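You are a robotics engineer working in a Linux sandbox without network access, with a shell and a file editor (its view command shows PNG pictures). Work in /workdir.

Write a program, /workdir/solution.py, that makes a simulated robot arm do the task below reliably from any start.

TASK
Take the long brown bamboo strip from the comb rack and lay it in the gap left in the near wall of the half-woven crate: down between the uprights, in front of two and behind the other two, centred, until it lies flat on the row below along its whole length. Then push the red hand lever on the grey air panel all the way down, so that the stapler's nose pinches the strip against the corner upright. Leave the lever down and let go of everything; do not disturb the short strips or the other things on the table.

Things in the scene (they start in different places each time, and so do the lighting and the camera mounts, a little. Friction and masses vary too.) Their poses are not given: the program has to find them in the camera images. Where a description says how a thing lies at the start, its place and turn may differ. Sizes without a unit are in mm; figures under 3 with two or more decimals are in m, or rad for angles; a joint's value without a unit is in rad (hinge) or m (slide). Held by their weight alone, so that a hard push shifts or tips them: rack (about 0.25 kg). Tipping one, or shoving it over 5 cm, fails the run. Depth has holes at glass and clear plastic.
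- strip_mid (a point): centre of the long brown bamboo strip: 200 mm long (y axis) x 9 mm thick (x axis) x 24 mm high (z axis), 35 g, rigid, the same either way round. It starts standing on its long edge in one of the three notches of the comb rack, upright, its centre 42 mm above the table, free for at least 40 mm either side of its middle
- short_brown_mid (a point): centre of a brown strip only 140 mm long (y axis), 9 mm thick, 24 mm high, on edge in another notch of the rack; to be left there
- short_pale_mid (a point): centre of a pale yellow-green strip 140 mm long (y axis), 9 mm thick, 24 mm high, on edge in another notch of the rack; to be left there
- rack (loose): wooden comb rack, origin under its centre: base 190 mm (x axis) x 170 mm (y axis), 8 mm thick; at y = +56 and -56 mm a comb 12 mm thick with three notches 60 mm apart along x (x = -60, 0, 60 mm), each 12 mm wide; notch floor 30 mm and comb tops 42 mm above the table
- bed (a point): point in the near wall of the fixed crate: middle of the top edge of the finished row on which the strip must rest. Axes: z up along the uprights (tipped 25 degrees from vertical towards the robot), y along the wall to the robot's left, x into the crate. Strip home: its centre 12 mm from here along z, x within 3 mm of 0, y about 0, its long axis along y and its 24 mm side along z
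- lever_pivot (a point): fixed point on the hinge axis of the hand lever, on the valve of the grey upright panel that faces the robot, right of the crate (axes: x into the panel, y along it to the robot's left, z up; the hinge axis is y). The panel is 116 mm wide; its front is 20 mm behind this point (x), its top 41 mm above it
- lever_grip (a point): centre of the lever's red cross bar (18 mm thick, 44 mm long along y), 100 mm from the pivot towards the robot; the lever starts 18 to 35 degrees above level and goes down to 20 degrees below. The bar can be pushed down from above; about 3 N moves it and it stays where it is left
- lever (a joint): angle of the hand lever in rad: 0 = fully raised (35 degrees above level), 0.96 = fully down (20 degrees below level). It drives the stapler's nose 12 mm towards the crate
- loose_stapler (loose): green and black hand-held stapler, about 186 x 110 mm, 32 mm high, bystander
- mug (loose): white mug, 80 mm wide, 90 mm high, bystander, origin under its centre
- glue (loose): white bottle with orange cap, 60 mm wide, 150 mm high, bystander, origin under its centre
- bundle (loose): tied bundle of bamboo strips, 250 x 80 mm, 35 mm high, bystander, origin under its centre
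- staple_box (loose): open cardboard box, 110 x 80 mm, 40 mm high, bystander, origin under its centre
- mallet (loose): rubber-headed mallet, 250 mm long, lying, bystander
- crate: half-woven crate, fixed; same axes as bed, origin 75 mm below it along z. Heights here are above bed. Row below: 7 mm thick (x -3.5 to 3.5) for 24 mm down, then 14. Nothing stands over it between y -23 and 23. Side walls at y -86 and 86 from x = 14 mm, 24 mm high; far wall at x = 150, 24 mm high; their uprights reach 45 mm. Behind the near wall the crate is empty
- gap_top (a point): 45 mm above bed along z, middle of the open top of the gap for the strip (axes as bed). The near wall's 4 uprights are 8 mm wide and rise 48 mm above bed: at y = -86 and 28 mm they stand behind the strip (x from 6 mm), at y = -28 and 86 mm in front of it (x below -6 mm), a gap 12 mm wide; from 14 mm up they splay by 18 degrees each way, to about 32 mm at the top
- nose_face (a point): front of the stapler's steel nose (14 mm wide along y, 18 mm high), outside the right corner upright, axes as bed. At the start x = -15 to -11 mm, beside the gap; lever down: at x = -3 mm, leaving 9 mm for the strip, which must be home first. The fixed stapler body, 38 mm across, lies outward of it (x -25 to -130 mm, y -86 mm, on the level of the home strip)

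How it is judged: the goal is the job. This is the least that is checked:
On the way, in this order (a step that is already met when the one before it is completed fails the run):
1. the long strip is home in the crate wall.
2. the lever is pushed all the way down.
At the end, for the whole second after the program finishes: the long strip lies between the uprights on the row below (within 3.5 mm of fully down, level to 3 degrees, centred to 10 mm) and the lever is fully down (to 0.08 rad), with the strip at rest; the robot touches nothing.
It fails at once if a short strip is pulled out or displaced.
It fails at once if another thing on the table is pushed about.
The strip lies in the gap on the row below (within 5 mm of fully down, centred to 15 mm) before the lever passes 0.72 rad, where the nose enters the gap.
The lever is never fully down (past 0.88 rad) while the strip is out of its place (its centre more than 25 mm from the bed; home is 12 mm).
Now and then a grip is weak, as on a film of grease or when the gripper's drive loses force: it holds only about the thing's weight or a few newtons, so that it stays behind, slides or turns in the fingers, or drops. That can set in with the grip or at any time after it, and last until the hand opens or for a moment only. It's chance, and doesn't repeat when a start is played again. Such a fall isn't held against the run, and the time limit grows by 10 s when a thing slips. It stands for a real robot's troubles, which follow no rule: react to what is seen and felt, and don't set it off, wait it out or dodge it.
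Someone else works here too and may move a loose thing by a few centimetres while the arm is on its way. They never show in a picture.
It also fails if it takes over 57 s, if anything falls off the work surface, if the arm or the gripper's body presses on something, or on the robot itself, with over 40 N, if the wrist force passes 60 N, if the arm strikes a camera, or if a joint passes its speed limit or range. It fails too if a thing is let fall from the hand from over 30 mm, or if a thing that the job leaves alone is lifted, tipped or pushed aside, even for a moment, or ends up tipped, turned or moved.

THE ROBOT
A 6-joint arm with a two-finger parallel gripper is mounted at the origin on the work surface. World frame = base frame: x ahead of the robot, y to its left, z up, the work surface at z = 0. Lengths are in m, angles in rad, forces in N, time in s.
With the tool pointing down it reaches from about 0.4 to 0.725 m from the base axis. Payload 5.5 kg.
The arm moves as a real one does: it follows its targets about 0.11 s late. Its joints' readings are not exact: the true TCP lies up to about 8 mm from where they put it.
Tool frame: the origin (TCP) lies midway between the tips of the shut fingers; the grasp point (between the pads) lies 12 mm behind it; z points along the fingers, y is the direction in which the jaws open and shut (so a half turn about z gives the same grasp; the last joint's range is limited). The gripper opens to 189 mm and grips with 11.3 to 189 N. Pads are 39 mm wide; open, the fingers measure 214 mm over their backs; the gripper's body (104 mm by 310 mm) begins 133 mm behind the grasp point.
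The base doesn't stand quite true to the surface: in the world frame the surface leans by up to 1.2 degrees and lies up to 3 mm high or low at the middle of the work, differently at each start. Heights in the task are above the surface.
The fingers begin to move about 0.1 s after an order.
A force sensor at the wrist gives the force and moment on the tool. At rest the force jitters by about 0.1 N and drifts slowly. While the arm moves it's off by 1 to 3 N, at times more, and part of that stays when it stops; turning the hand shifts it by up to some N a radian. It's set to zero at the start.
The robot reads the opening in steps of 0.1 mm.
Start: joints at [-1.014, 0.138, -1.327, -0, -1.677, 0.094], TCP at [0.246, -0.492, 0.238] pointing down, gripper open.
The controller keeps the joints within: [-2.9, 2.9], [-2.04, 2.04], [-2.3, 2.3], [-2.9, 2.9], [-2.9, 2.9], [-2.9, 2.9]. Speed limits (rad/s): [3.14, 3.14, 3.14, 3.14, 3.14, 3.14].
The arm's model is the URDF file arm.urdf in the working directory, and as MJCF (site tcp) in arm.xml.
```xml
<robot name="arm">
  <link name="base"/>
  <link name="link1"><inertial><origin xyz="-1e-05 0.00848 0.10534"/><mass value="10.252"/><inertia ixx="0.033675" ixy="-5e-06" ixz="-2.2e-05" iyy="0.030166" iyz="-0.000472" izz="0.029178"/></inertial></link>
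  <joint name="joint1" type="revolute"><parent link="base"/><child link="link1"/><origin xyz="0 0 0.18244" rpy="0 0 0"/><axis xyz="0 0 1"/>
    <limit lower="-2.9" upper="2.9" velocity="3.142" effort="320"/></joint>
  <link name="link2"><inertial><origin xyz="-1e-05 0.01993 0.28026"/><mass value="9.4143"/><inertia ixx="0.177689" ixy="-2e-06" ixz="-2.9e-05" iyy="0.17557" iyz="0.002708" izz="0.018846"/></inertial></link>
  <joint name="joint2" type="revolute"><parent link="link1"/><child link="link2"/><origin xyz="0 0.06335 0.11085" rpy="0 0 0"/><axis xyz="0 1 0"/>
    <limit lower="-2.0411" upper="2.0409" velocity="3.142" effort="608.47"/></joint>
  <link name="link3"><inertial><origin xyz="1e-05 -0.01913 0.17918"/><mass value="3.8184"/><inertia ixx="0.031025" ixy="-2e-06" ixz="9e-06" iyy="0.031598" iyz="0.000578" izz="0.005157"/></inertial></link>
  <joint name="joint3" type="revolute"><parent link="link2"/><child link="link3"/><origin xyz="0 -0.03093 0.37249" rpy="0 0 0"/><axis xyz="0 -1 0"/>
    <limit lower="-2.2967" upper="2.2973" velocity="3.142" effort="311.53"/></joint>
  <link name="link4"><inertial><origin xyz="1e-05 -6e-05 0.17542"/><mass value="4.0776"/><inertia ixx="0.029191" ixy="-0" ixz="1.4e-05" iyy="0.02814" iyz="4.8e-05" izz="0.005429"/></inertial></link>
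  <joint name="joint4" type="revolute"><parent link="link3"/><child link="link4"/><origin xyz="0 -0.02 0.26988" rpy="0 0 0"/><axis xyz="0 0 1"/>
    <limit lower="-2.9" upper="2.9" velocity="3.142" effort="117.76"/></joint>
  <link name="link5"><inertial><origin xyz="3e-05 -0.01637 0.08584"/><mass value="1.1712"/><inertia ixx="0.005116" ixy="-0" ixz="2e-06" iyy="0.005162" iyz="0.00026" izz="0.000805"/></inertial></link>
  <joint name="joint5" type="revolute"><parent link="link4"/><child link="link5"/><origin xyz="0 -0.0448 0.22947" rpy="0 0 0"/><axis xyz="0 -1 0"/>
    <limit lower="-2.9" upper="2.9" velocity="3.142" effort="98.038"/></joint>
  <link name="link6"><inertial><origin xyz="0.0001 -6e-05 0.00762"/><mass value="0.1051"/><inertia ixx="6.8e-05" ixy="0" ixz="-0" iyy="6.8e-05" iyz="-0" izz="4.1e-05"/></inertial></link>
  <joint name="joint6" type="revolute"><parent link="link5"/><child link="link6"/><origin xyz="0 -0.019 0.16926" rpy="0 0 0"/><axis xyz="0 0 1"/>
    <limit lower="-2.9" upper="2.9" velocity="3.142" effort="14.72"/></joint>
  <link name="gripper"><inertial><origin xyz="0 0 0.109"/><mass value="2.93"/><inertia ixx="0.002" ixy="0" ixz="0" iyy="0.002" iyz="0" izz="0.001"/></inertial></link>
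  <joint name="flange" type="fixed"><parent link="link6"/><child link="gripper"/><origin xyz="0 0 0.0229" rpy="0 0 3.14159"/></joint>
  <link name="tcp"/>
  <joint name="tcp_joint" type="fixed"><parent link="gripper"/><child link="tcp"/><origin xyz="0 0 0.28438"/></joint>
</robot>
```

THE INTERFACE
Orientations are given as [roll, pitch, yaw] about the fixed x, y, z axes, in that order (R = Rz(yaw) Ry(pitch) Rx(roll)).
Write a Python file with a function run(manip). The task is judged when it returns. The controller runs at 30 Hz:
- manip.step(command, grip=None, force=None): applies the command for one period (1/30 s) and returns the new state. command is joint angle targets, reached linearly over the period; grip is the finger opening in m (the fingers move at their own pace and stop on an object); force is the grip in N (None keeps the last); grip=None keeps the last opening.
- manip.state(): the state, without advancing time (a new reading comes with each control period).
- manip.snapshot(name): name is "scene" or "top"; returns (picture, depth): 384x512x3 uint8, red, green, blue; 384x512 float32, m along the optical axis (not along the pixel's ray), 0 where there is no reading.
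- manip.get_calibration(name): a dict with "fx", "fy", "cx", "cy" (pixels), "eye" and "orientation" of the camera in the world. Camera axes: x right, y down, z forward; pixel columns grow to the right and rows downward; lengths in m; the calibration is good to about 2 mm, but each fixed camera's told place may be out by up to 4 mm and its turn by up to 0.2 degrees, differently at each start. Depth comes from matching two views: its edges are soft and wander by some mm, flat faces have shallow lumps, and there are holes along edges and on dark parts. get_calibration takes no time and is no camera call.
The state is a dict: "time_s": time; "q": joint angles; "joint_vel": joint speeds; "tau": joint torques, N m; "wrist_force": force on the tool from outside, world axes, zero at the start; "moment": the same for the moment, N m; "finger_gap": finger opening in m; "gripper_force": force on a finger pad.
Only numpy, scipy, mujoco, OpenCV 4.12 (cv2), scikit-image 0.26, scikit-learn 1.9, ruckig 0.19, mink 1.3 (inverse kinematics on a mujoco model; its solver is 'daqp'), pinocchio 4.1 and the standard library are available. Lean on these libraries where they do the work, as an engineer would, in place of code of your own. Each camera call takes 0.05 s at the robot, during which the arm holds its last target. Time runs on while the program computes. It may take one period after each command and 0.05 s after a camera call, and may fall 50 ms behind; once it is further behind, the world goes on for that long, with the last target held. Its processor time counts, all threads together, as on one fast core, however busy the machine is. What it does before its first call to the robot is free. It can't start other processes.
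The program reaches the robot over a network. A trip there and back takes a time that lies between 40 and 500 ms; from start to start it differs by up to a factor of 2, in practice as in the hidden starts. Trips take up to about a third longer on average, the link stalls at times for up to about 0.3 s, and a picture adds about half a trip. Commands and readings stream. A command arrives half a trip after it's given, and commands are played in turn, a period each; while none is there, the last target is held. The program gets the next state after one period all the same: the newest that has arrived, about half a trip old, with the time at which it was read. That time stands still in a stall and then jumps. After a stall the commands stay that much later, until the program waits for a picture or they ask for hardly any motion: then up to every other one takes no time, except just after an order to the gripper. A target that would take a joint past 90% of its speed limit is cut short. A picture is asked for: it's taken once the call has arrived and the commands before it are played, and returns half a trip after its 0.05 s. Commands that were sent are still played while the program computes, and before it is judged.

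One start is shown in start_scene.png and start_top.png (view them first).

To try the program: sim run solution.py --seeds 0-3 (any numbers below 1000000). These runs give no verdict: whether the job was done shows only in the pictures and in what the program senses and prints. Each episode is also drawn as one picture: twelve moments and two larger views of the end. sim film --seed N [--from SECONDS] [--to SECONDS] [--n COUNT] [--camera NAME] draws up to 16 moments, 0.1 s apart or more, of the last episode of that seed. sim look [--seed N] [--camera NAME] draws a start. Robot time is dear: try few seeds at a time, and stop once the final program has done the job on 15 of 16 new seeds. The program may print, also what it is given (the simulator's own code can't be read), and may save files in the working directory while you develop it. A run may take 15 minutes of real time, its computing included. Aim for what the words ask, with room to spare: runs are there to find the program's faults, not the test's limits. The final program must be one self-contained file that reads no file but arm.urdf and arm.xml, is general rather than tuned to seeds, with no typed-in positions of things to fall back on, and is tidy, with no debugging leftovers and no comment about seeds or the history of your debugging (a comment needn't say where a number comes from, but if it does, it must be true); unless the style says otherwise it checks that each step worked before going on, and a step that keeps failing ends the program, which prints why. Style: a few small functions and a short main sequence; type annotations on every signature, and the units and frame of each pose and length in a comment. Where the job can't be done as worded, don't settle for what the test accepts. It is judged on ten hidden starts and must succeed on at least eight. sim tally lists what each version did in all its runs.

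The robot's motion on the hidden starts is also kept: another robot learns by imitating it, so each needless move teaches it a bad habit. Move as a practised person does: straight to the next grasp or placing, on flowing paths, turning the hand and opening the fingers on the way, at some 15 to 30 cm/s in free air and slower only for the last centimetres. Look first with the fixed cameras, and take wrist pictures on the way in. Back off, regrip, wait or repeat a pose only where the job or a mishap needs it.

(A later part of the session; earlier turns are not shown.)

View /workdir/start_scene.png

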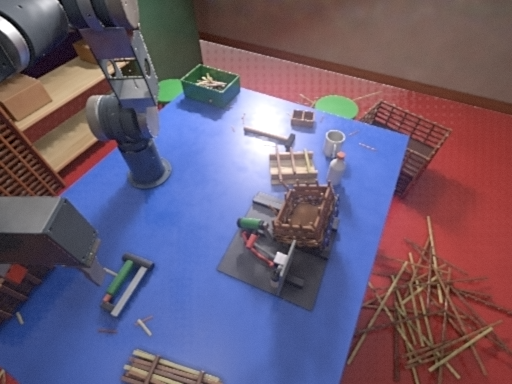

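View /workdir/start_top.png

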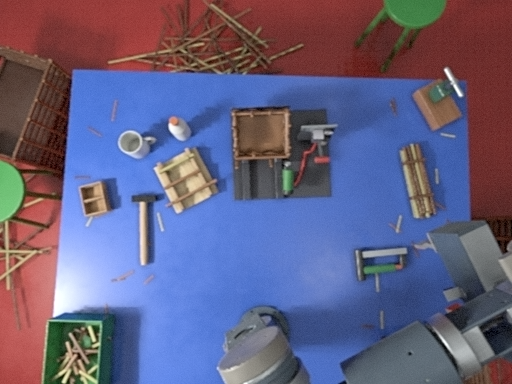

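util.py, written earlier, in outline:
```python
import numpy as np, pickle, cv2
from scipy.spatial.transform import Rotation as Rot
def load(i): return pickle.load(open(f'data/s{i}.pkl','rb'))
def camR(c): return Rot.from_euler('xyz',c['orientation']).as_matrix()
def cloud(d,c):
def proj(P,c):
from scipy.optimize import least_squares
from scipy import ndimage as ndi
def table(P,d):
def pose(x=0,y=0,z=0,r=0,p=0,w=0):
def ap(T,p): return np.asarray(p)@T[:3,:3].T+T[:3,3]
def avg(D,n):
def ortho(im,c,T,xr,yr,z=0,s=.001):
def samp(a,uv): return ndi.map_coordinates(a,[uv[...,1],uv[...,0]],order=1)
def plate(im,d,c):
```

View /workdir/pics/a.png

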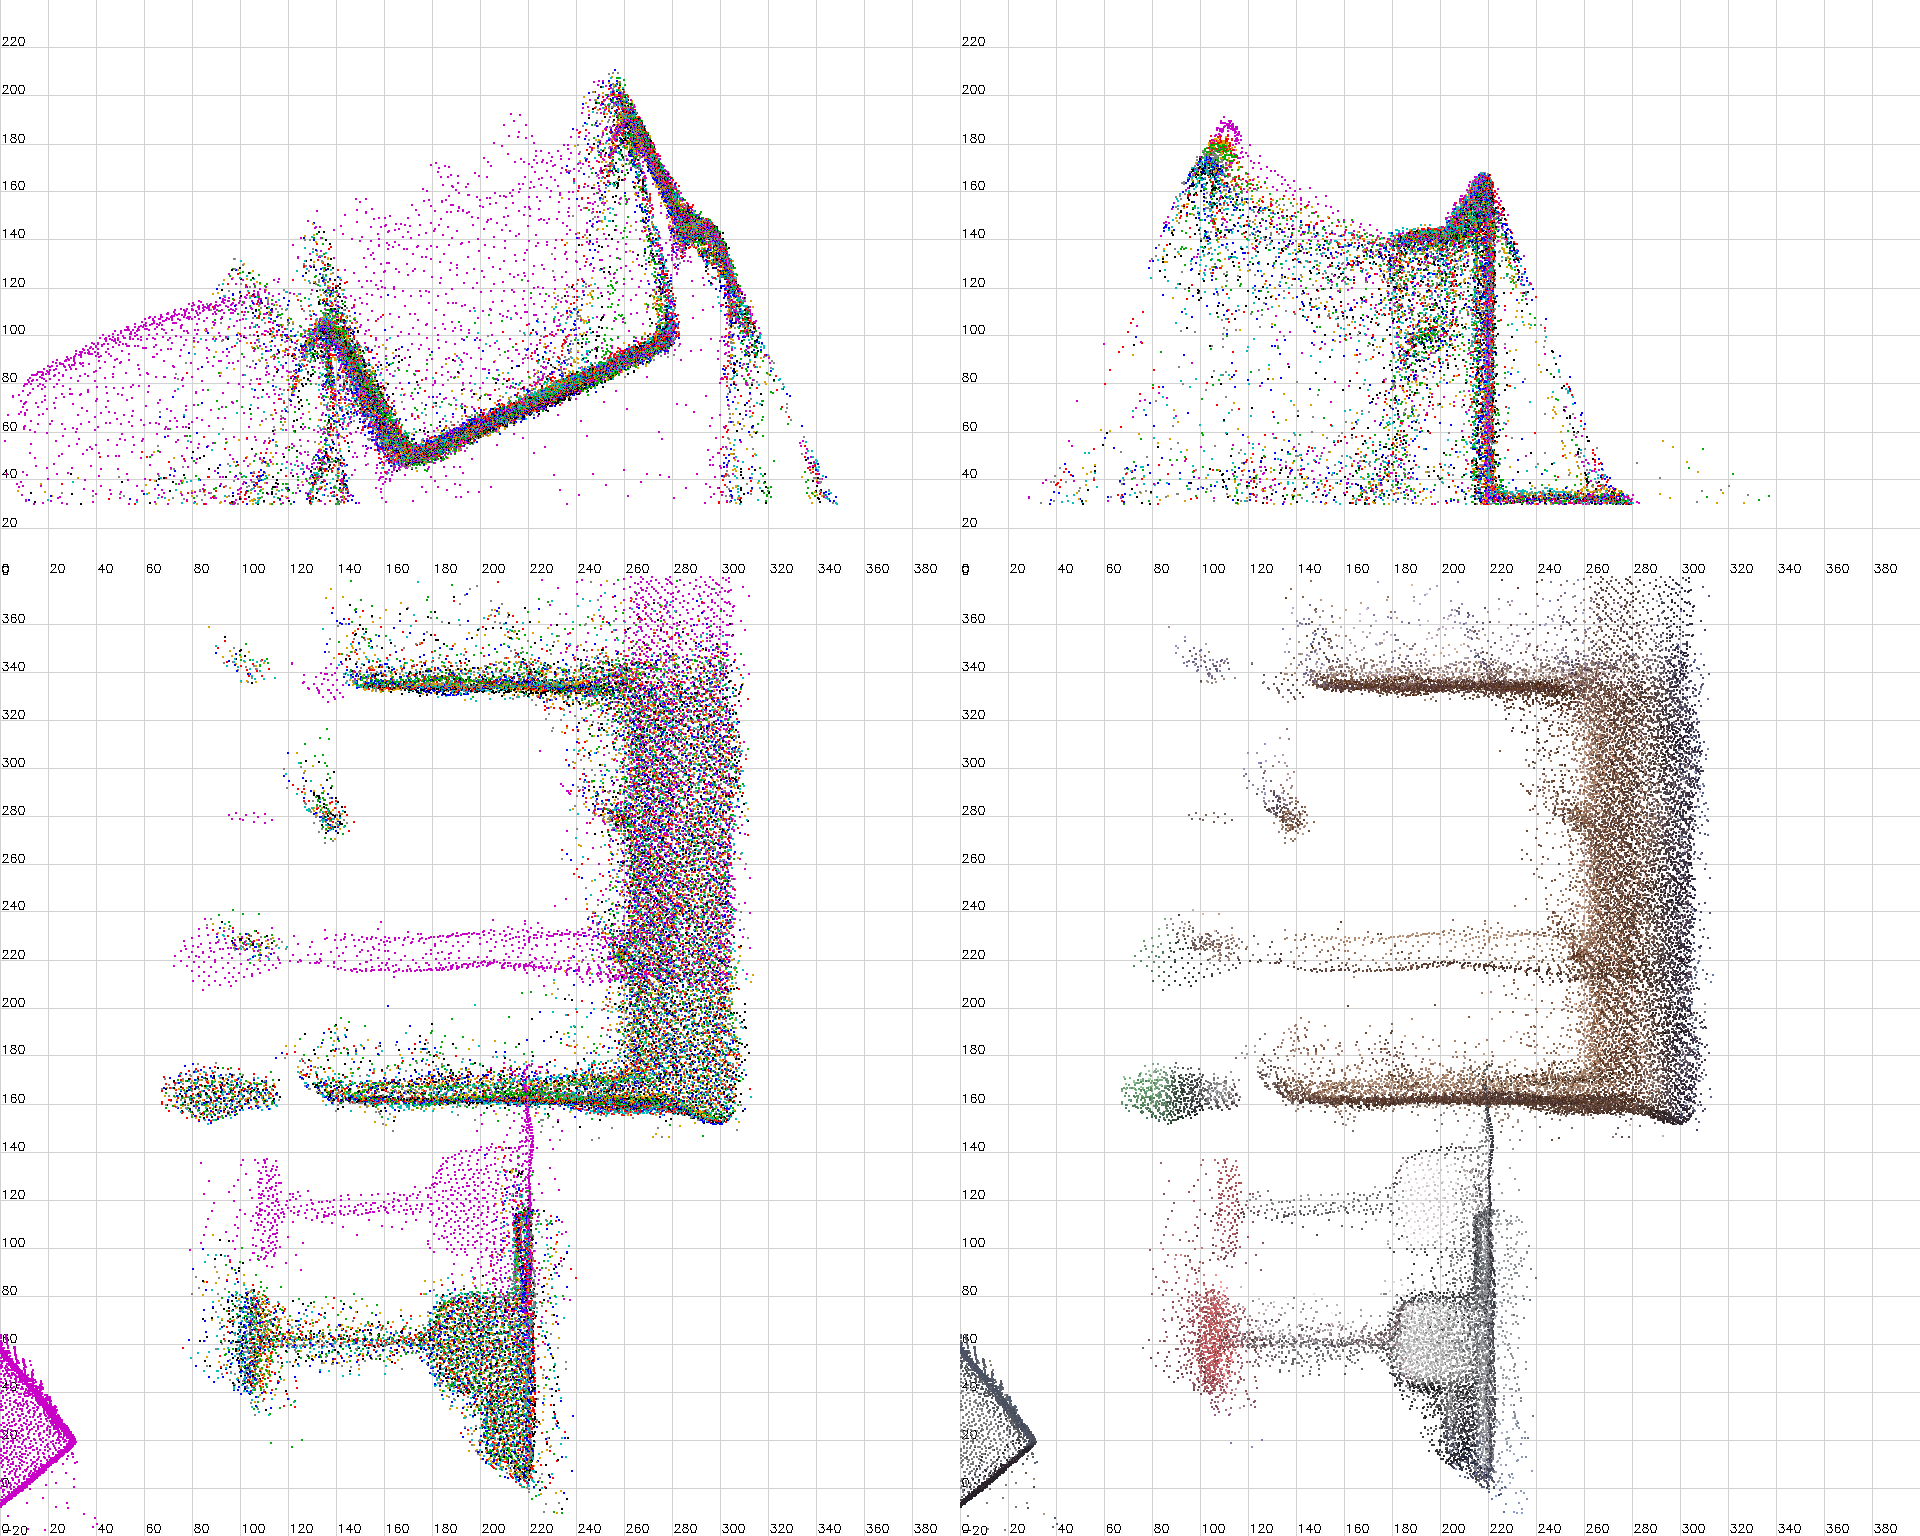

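```bash
cd /workdir; cat > handlook.py <<'E'
import numpy as np, pickle, mujoco
from scipy.spatial.transform import Rotation as Rot
M=mujoco.MjModel.from_xml_path('arm.xml');Dt=mujoco.MjData(M)
def fk(q):
    Dt.qpos[:]=q;mujoco.mj_kinematics(M,Dt);mujoco.mj_comPos(M,Dt);T=np.eye(4);T[:3,:3]=Dt.site_xmat[0].reshape(3,3);T[:3,3]=Dt.site_xpos[0];return T
def ik(p,R,q):
    q=q.copy()
    for i in range(200):
        T=fk(q);e=np.r_[p-T[:3,3],Rot.from_matrix(R@T[:3,:3].T).as_rotvec()];J=np.zeros((6,6));mujoco.mj_jacSite(M,Dt,J[:3],J[3:],0)
        d=J.T@np.linalg.solve(J@J.T+1e-4*np.eye(6),e);q+=d*min(1,.1/(abs(d).max()+1e-9))
    assert abs(e).max()<1e-4
    return q
def tool(yaw,tilt,spin): return Rot.from_euler('ZYZ',[yaw,-tilt,spin],degrees=True).as_matrix()@np.array([[0,1,0],[1,0,0],[0,0,-1.]])@FL
FL=np.diag([-1,-1,1.])
q0=np.array([-1.014,0.138,-1.327,0,-1.677,0.094])
if (fk(q0)[:3,1]@tool(-30,0,0)[:,1])<0: FL=np.eye(3)
L=[((.62,-.22,.46),tool(-20,40,0),.009),((.62,-.22,.46),tool(-20,40,45),.045),((.62,-.22,.46),tool(-20,40,-45),.045),((.72,0,.55),tool(0,90,90),.045),((.72,0,.55),tool(0,90,0),.045),((.59,.01,.19),tool(-14,25,0),.009),((.53,.29,.11),tool(0,0,0),.045)]
Q=[];q=q0
for p,R,g in L: q=ik(np.array(p),R,q);Q.append(q)
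if __name__=='__main__': print(fk(q0).round(3),FL,np.round(Q,2),sep='\n')
def run(m):
    out={'cal':{n:m.get_calibration(n) for n in('scene','top')},'shots':[]}
    q=m.state()['q']
    for qn,(p,R,g) in zip(Q,L):
        n=int(30*max(1.5,abs(qn-q).max()*1.2))
        for k in range(n+10):
            s=min(1,(k+1)/n);s=s**3*(10-15*s+6*s*s);st=m.step(q+(qn-q)*s,g,20)
            if not out['shots'] and k%3==0: print(round(st['time_s'],2),round(st['finger_gap'],4),st['wrist_force'].round(1))
        q=qn;print(st['q']-q,st['wrist_force'],st['finger_gap'])
        out['shots'].append(dict(s=st,T=fk(st['q']),scene=[m.snapshot('scene') for _ in range(2)],top=[m.snapshot('top') for _ in range(2)]))
    pickle.dump(out,open('data/hand.pkl','wb'))
E
python3 handlook.py
```

```text
Traceback (most recent call last):
  File "/workdir/handlook.py", line 19, in <module>
    for p,R,g in L: q=ik(np.array(p),R,q);Q.append(q)
                      ~~^^^^^^^^^^^^^^^^^
  File "/workdir/handlook.py", line 11, in ik
    assert abs(e).max()<1e-4
           ^^^^^^^^^^^^^^^^^
AssertionError
```

```bash
cd /workdir; sed -i 's/((.72,0,.55),tool(0,90,90),.045),((.72,0,.55),tool(0,90,0),.045)/((.7,0,.6),tool(0,70,90),.045),((.7,0,.6),tool(0,70,0),.045)/; s/assert abs(e).max()<1e-4/assert abs(e).max()<1e-4,(p,q)/' handlook.py; python3 handlook.py
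```

```text
[[ 0.446 -0.895 -0.     0.246]
 [-0.895 -0.446  0.    -0.492]
 [-0.     0.    -1.     0.238]
 [ 0.     0.     0.     1.   ]]
[[-1.  0.  0.]
 [ 0. -1.  0.]
 [ 0.  0.  1.]]
[[-0.19 -0.32 -1.54 -0.11 -1.23  1.73]
 [-0.19 -0.32 -1.54 -0.11 -1.23  0.95]
 [-0.19 -0.32 -1.54 -0.11 -1.23  2.52]
 [ 0.19 -0.64 -1.9  -0.29 -0.69  0.29]
 [ 0.19 -0.64 -1.9  -0.29 -0.69  1.86]
 [ 0.27 -0.28 -1.94 -0.24 -1.11  2.15]
 [ 0.59  0.29 -1.41  0.   -1.44  2.16]]
```

```bash
cd /workdir; sim run handlook.py --seeds 0; cat > v6.py <<'E'
from util import *
H=pickle.load(open('data/hand.pkl','rb'))
for n in('scene','top'):
    ims=[]
    for s in H['shots']:
        im,d=avg(s,n);c=proj(ap(s['T'],[0,0,-.08]),H['cal'][n]);w=240 if n=='scene' else 200
        ims.append(cv2.resize(cv2.getRectSubPix(im.astype('u1'),(w,w),tuple(np.round(c)+.5))[...,::-1],(660,660),interpolation=cv2.INTER_CUBIC))
    ims+=[ims[0]*0]*2
    cv2.imwrite(f'pics/{n}.png',np.vstack([np.hstack(ims[i:i+3]) for i in(0,3,6)]))
E
python3 v6.py
```

View /workdir/pics/scene.png

View /workdir/pics/top.png

```text
seed 0: ran (21.53 s)
  peaks (forces smoothed over 0.04 s; joint_speed as a share of its limit): {'wrist_N': 6.62, 'joint_speed': 0.5}
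  printed:
    0.0 0.1886 [0. 0. 0.]
    0.09 0.1886 [-0.1 -0.1  0.1]
    0.18 0.1851 [ 0.1  0.1 -0.1]
    0.27 0.1655 [-1.1 -0.7 -1.2]
    0.38 0.1315 [-1.4  0.5  0.9]
    0.49 0.0991 [-1.6 -0.4 -0.5]
    0.58 0.0716 [-4.4 -0.9 -2.2]
    0.7 0.0366 [-2.7 -1.5 -0.9]
    0.79 0.0143 [-1.9 -0.7 -2.6]
    0.88 0.0097 [-1.4 -3.  -2. ]
    0.99 0.009 [ 0.2 -1.  -2.1]
    1.09 0.009 [ 1.3 -1.5 -0.6]
    1.19 0.009 [ 3.4 -1.5 -0.5]
    1.29 0.009 [ 0.6 -1.7  0.2]
    1.38 0.009 [ 2.9  2.7 -1.5]
    1.48 0.009 [4.3 1.1 2.6]
    1.58 0.0089 [2.7 1.9 2.5]
    1.7 0.0089 [2.9 0.6 1.8]
    1.79 0.0089 [1.1 1.  1.4]
    1.9 0.0089 [ 3.  -0.   2.6]
    2.0 0.0089 [ 2.4 -0.7  2. ]
    2.09 0.0089 [ 2.1 -1.2  1.1]
    2.19 0.0089 [ 1.9 -1.4  0.9]
    [-3.92962004e-04  9.62038135e-05  8.49630396e-04  5.07464272e-04
     -4.48169234e-04 -1.19116552e-04] [ 1.86906651 -1.17981265  1.16251828] 0.00891
    [ 8.73620451e-06 -2.63620496e-04  7.06551252e-06  2.99403716e-06
     -2.25337531e-07  2.55796557e-04] [ 0.17790069 -0.04898113 -0.49492636] 0.044955
    [ 5.37946405e-06 -3.36342374e-04 -8.14227964e-07  1.52132267e-06
     -3.76036083e-06 -3.68374707e-04] [ 2.43740643 -4.02274244  2.36942839] 0.044955
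    [-5.05820876e-05  2.08626488e-04 -9.65911645e-06 -2.28461349e-05
     -5.17211264e-05  1.34978357e-04] [-1.61287831 -1.5477045  -3.03689081] 0.044955
    [-4.16565100e-05  5.85536124e-06 -1.48405422e-06 -2.61638160e-05
     -1.45873810e-06 -3.69409319e-04] [ 0.27384353 -0.649491    2.44488714] 0.044955
    [-1.23224996e-05 -3.26130255e-04  3.47588801e-04 -5.91165420e-04
      2.91639668e-04  1.90340091e-05] [ 2.49512378 -1.40392712  1.00847494] 0.009045000000000001
    [-1.32793630e-04 -3.12724957e-04 -7.95867003e-04 -1.83042175e-04
      5.03574378e-05  7.10783620e-07] [ 1.3952288  -0.55370237 -0.23413842] 0.044955
seed 0 drawn, picture: /workdir/pics/film_9_0.png
1 run
```

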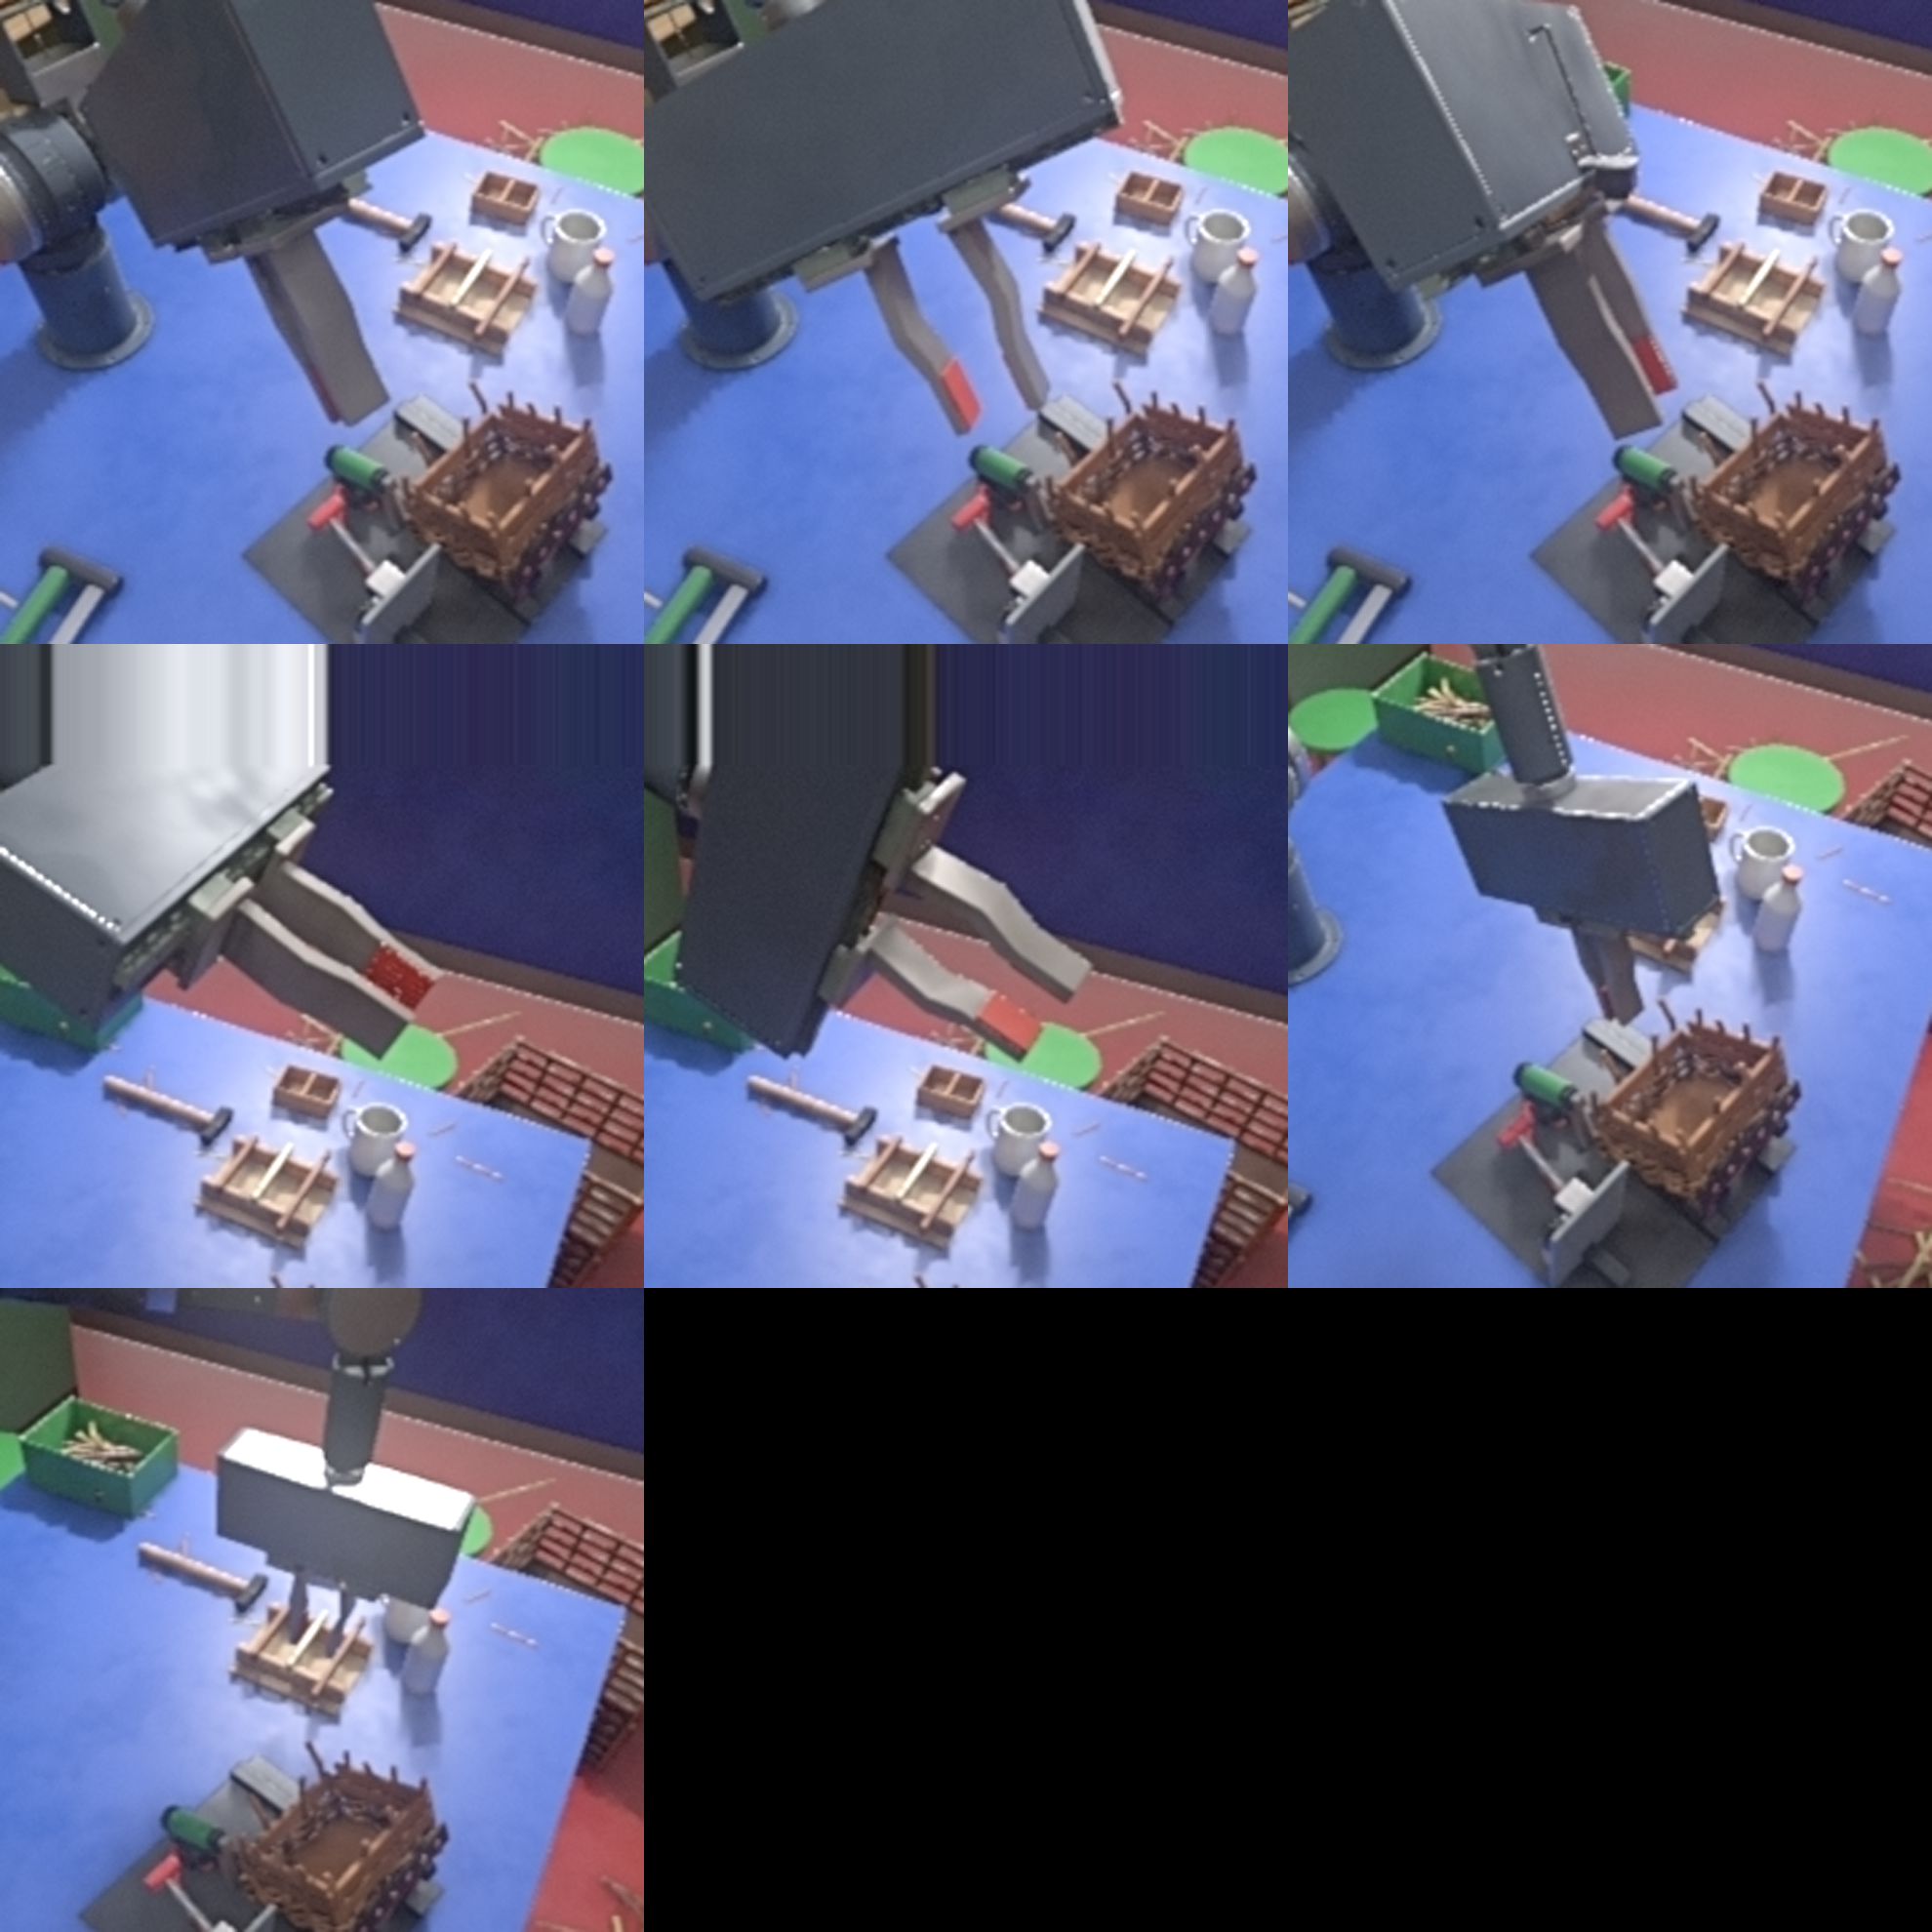

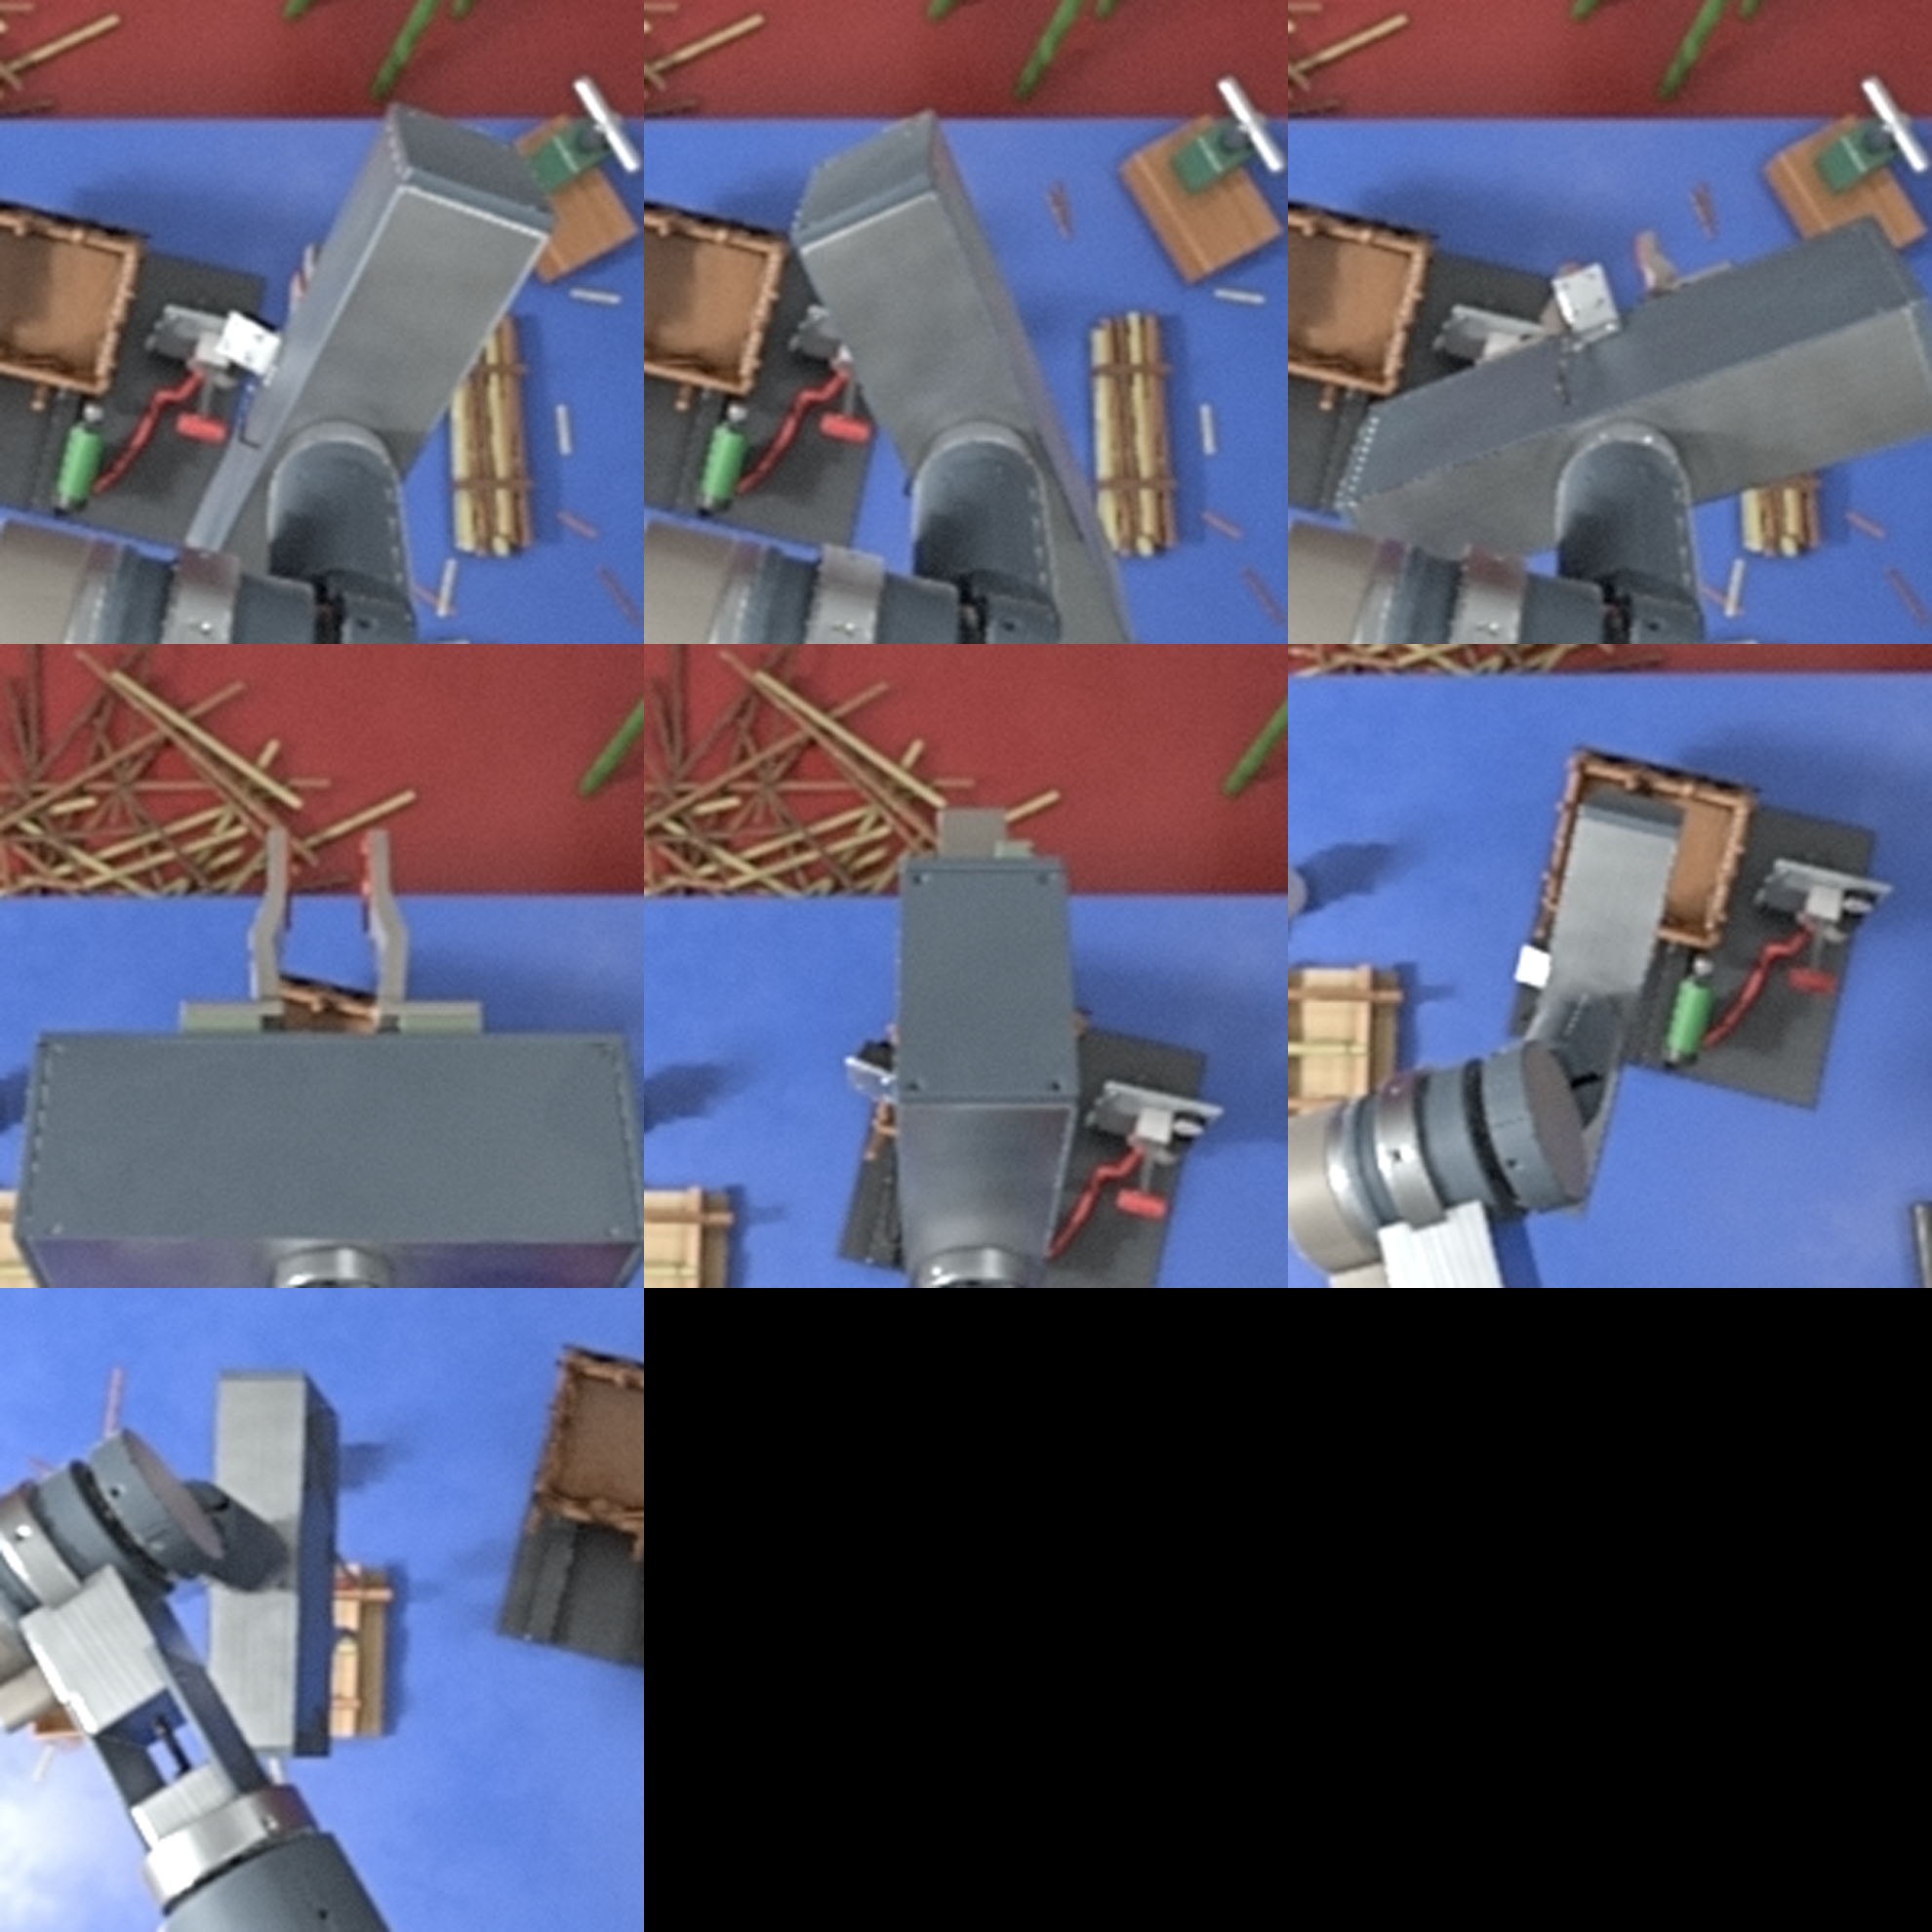

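```bash
cd /workdir; cat >> util.py <<'E'
def smooth_mask(d,t=.02):
    return (cv2.dilate(d,np.ones((3,3)))-cv2.erode(d,np.ones((3,3)))<t*d)&(d>0)
E
cat > v7.py <<'E'
from util import *
H=pickle.load(open('data/hand.pkl','rb'))
rows=[]
for n in('scene','top'):
    Ps=[];S=[]
    for i,s in enumerate(H['shots']):
        im,d=avg(s,n);P=ap(inv(s['T']),cloud(d,H['cal'][n]));m=smooth_mask(d,.025)&(abs(P[...,0])<.12)&(abs(P[...,1])<.18)&(P[...,2]<.01)&(P[...,2]>-.32)
        Ps.append(P[m]);S.append(np.tile(PAL[i],(m.sum(),1)))
    P,S=map(np.vstack,(Ps,S));o=np.random.permutation(len(P));P,S=P[o],S[o]
    rows.append(np.hstack([scatter(P[:,1],-P[:,2],S,(-.18,.18),(-.02,.34),2400),scatter(P[:,0],-P[:,2],S,(-.12,.12),(-.02,.34),2400),scatter(P[:,0],P[:,1],S,(-.12,.12),(-.18,.18),2400)]))
cv2.imwrite('pics/a.png',np.vstack(rows))
E
python3 v7.py
```

View /workdir/pics/a.png

View /workdir/pics/film_9_0.png

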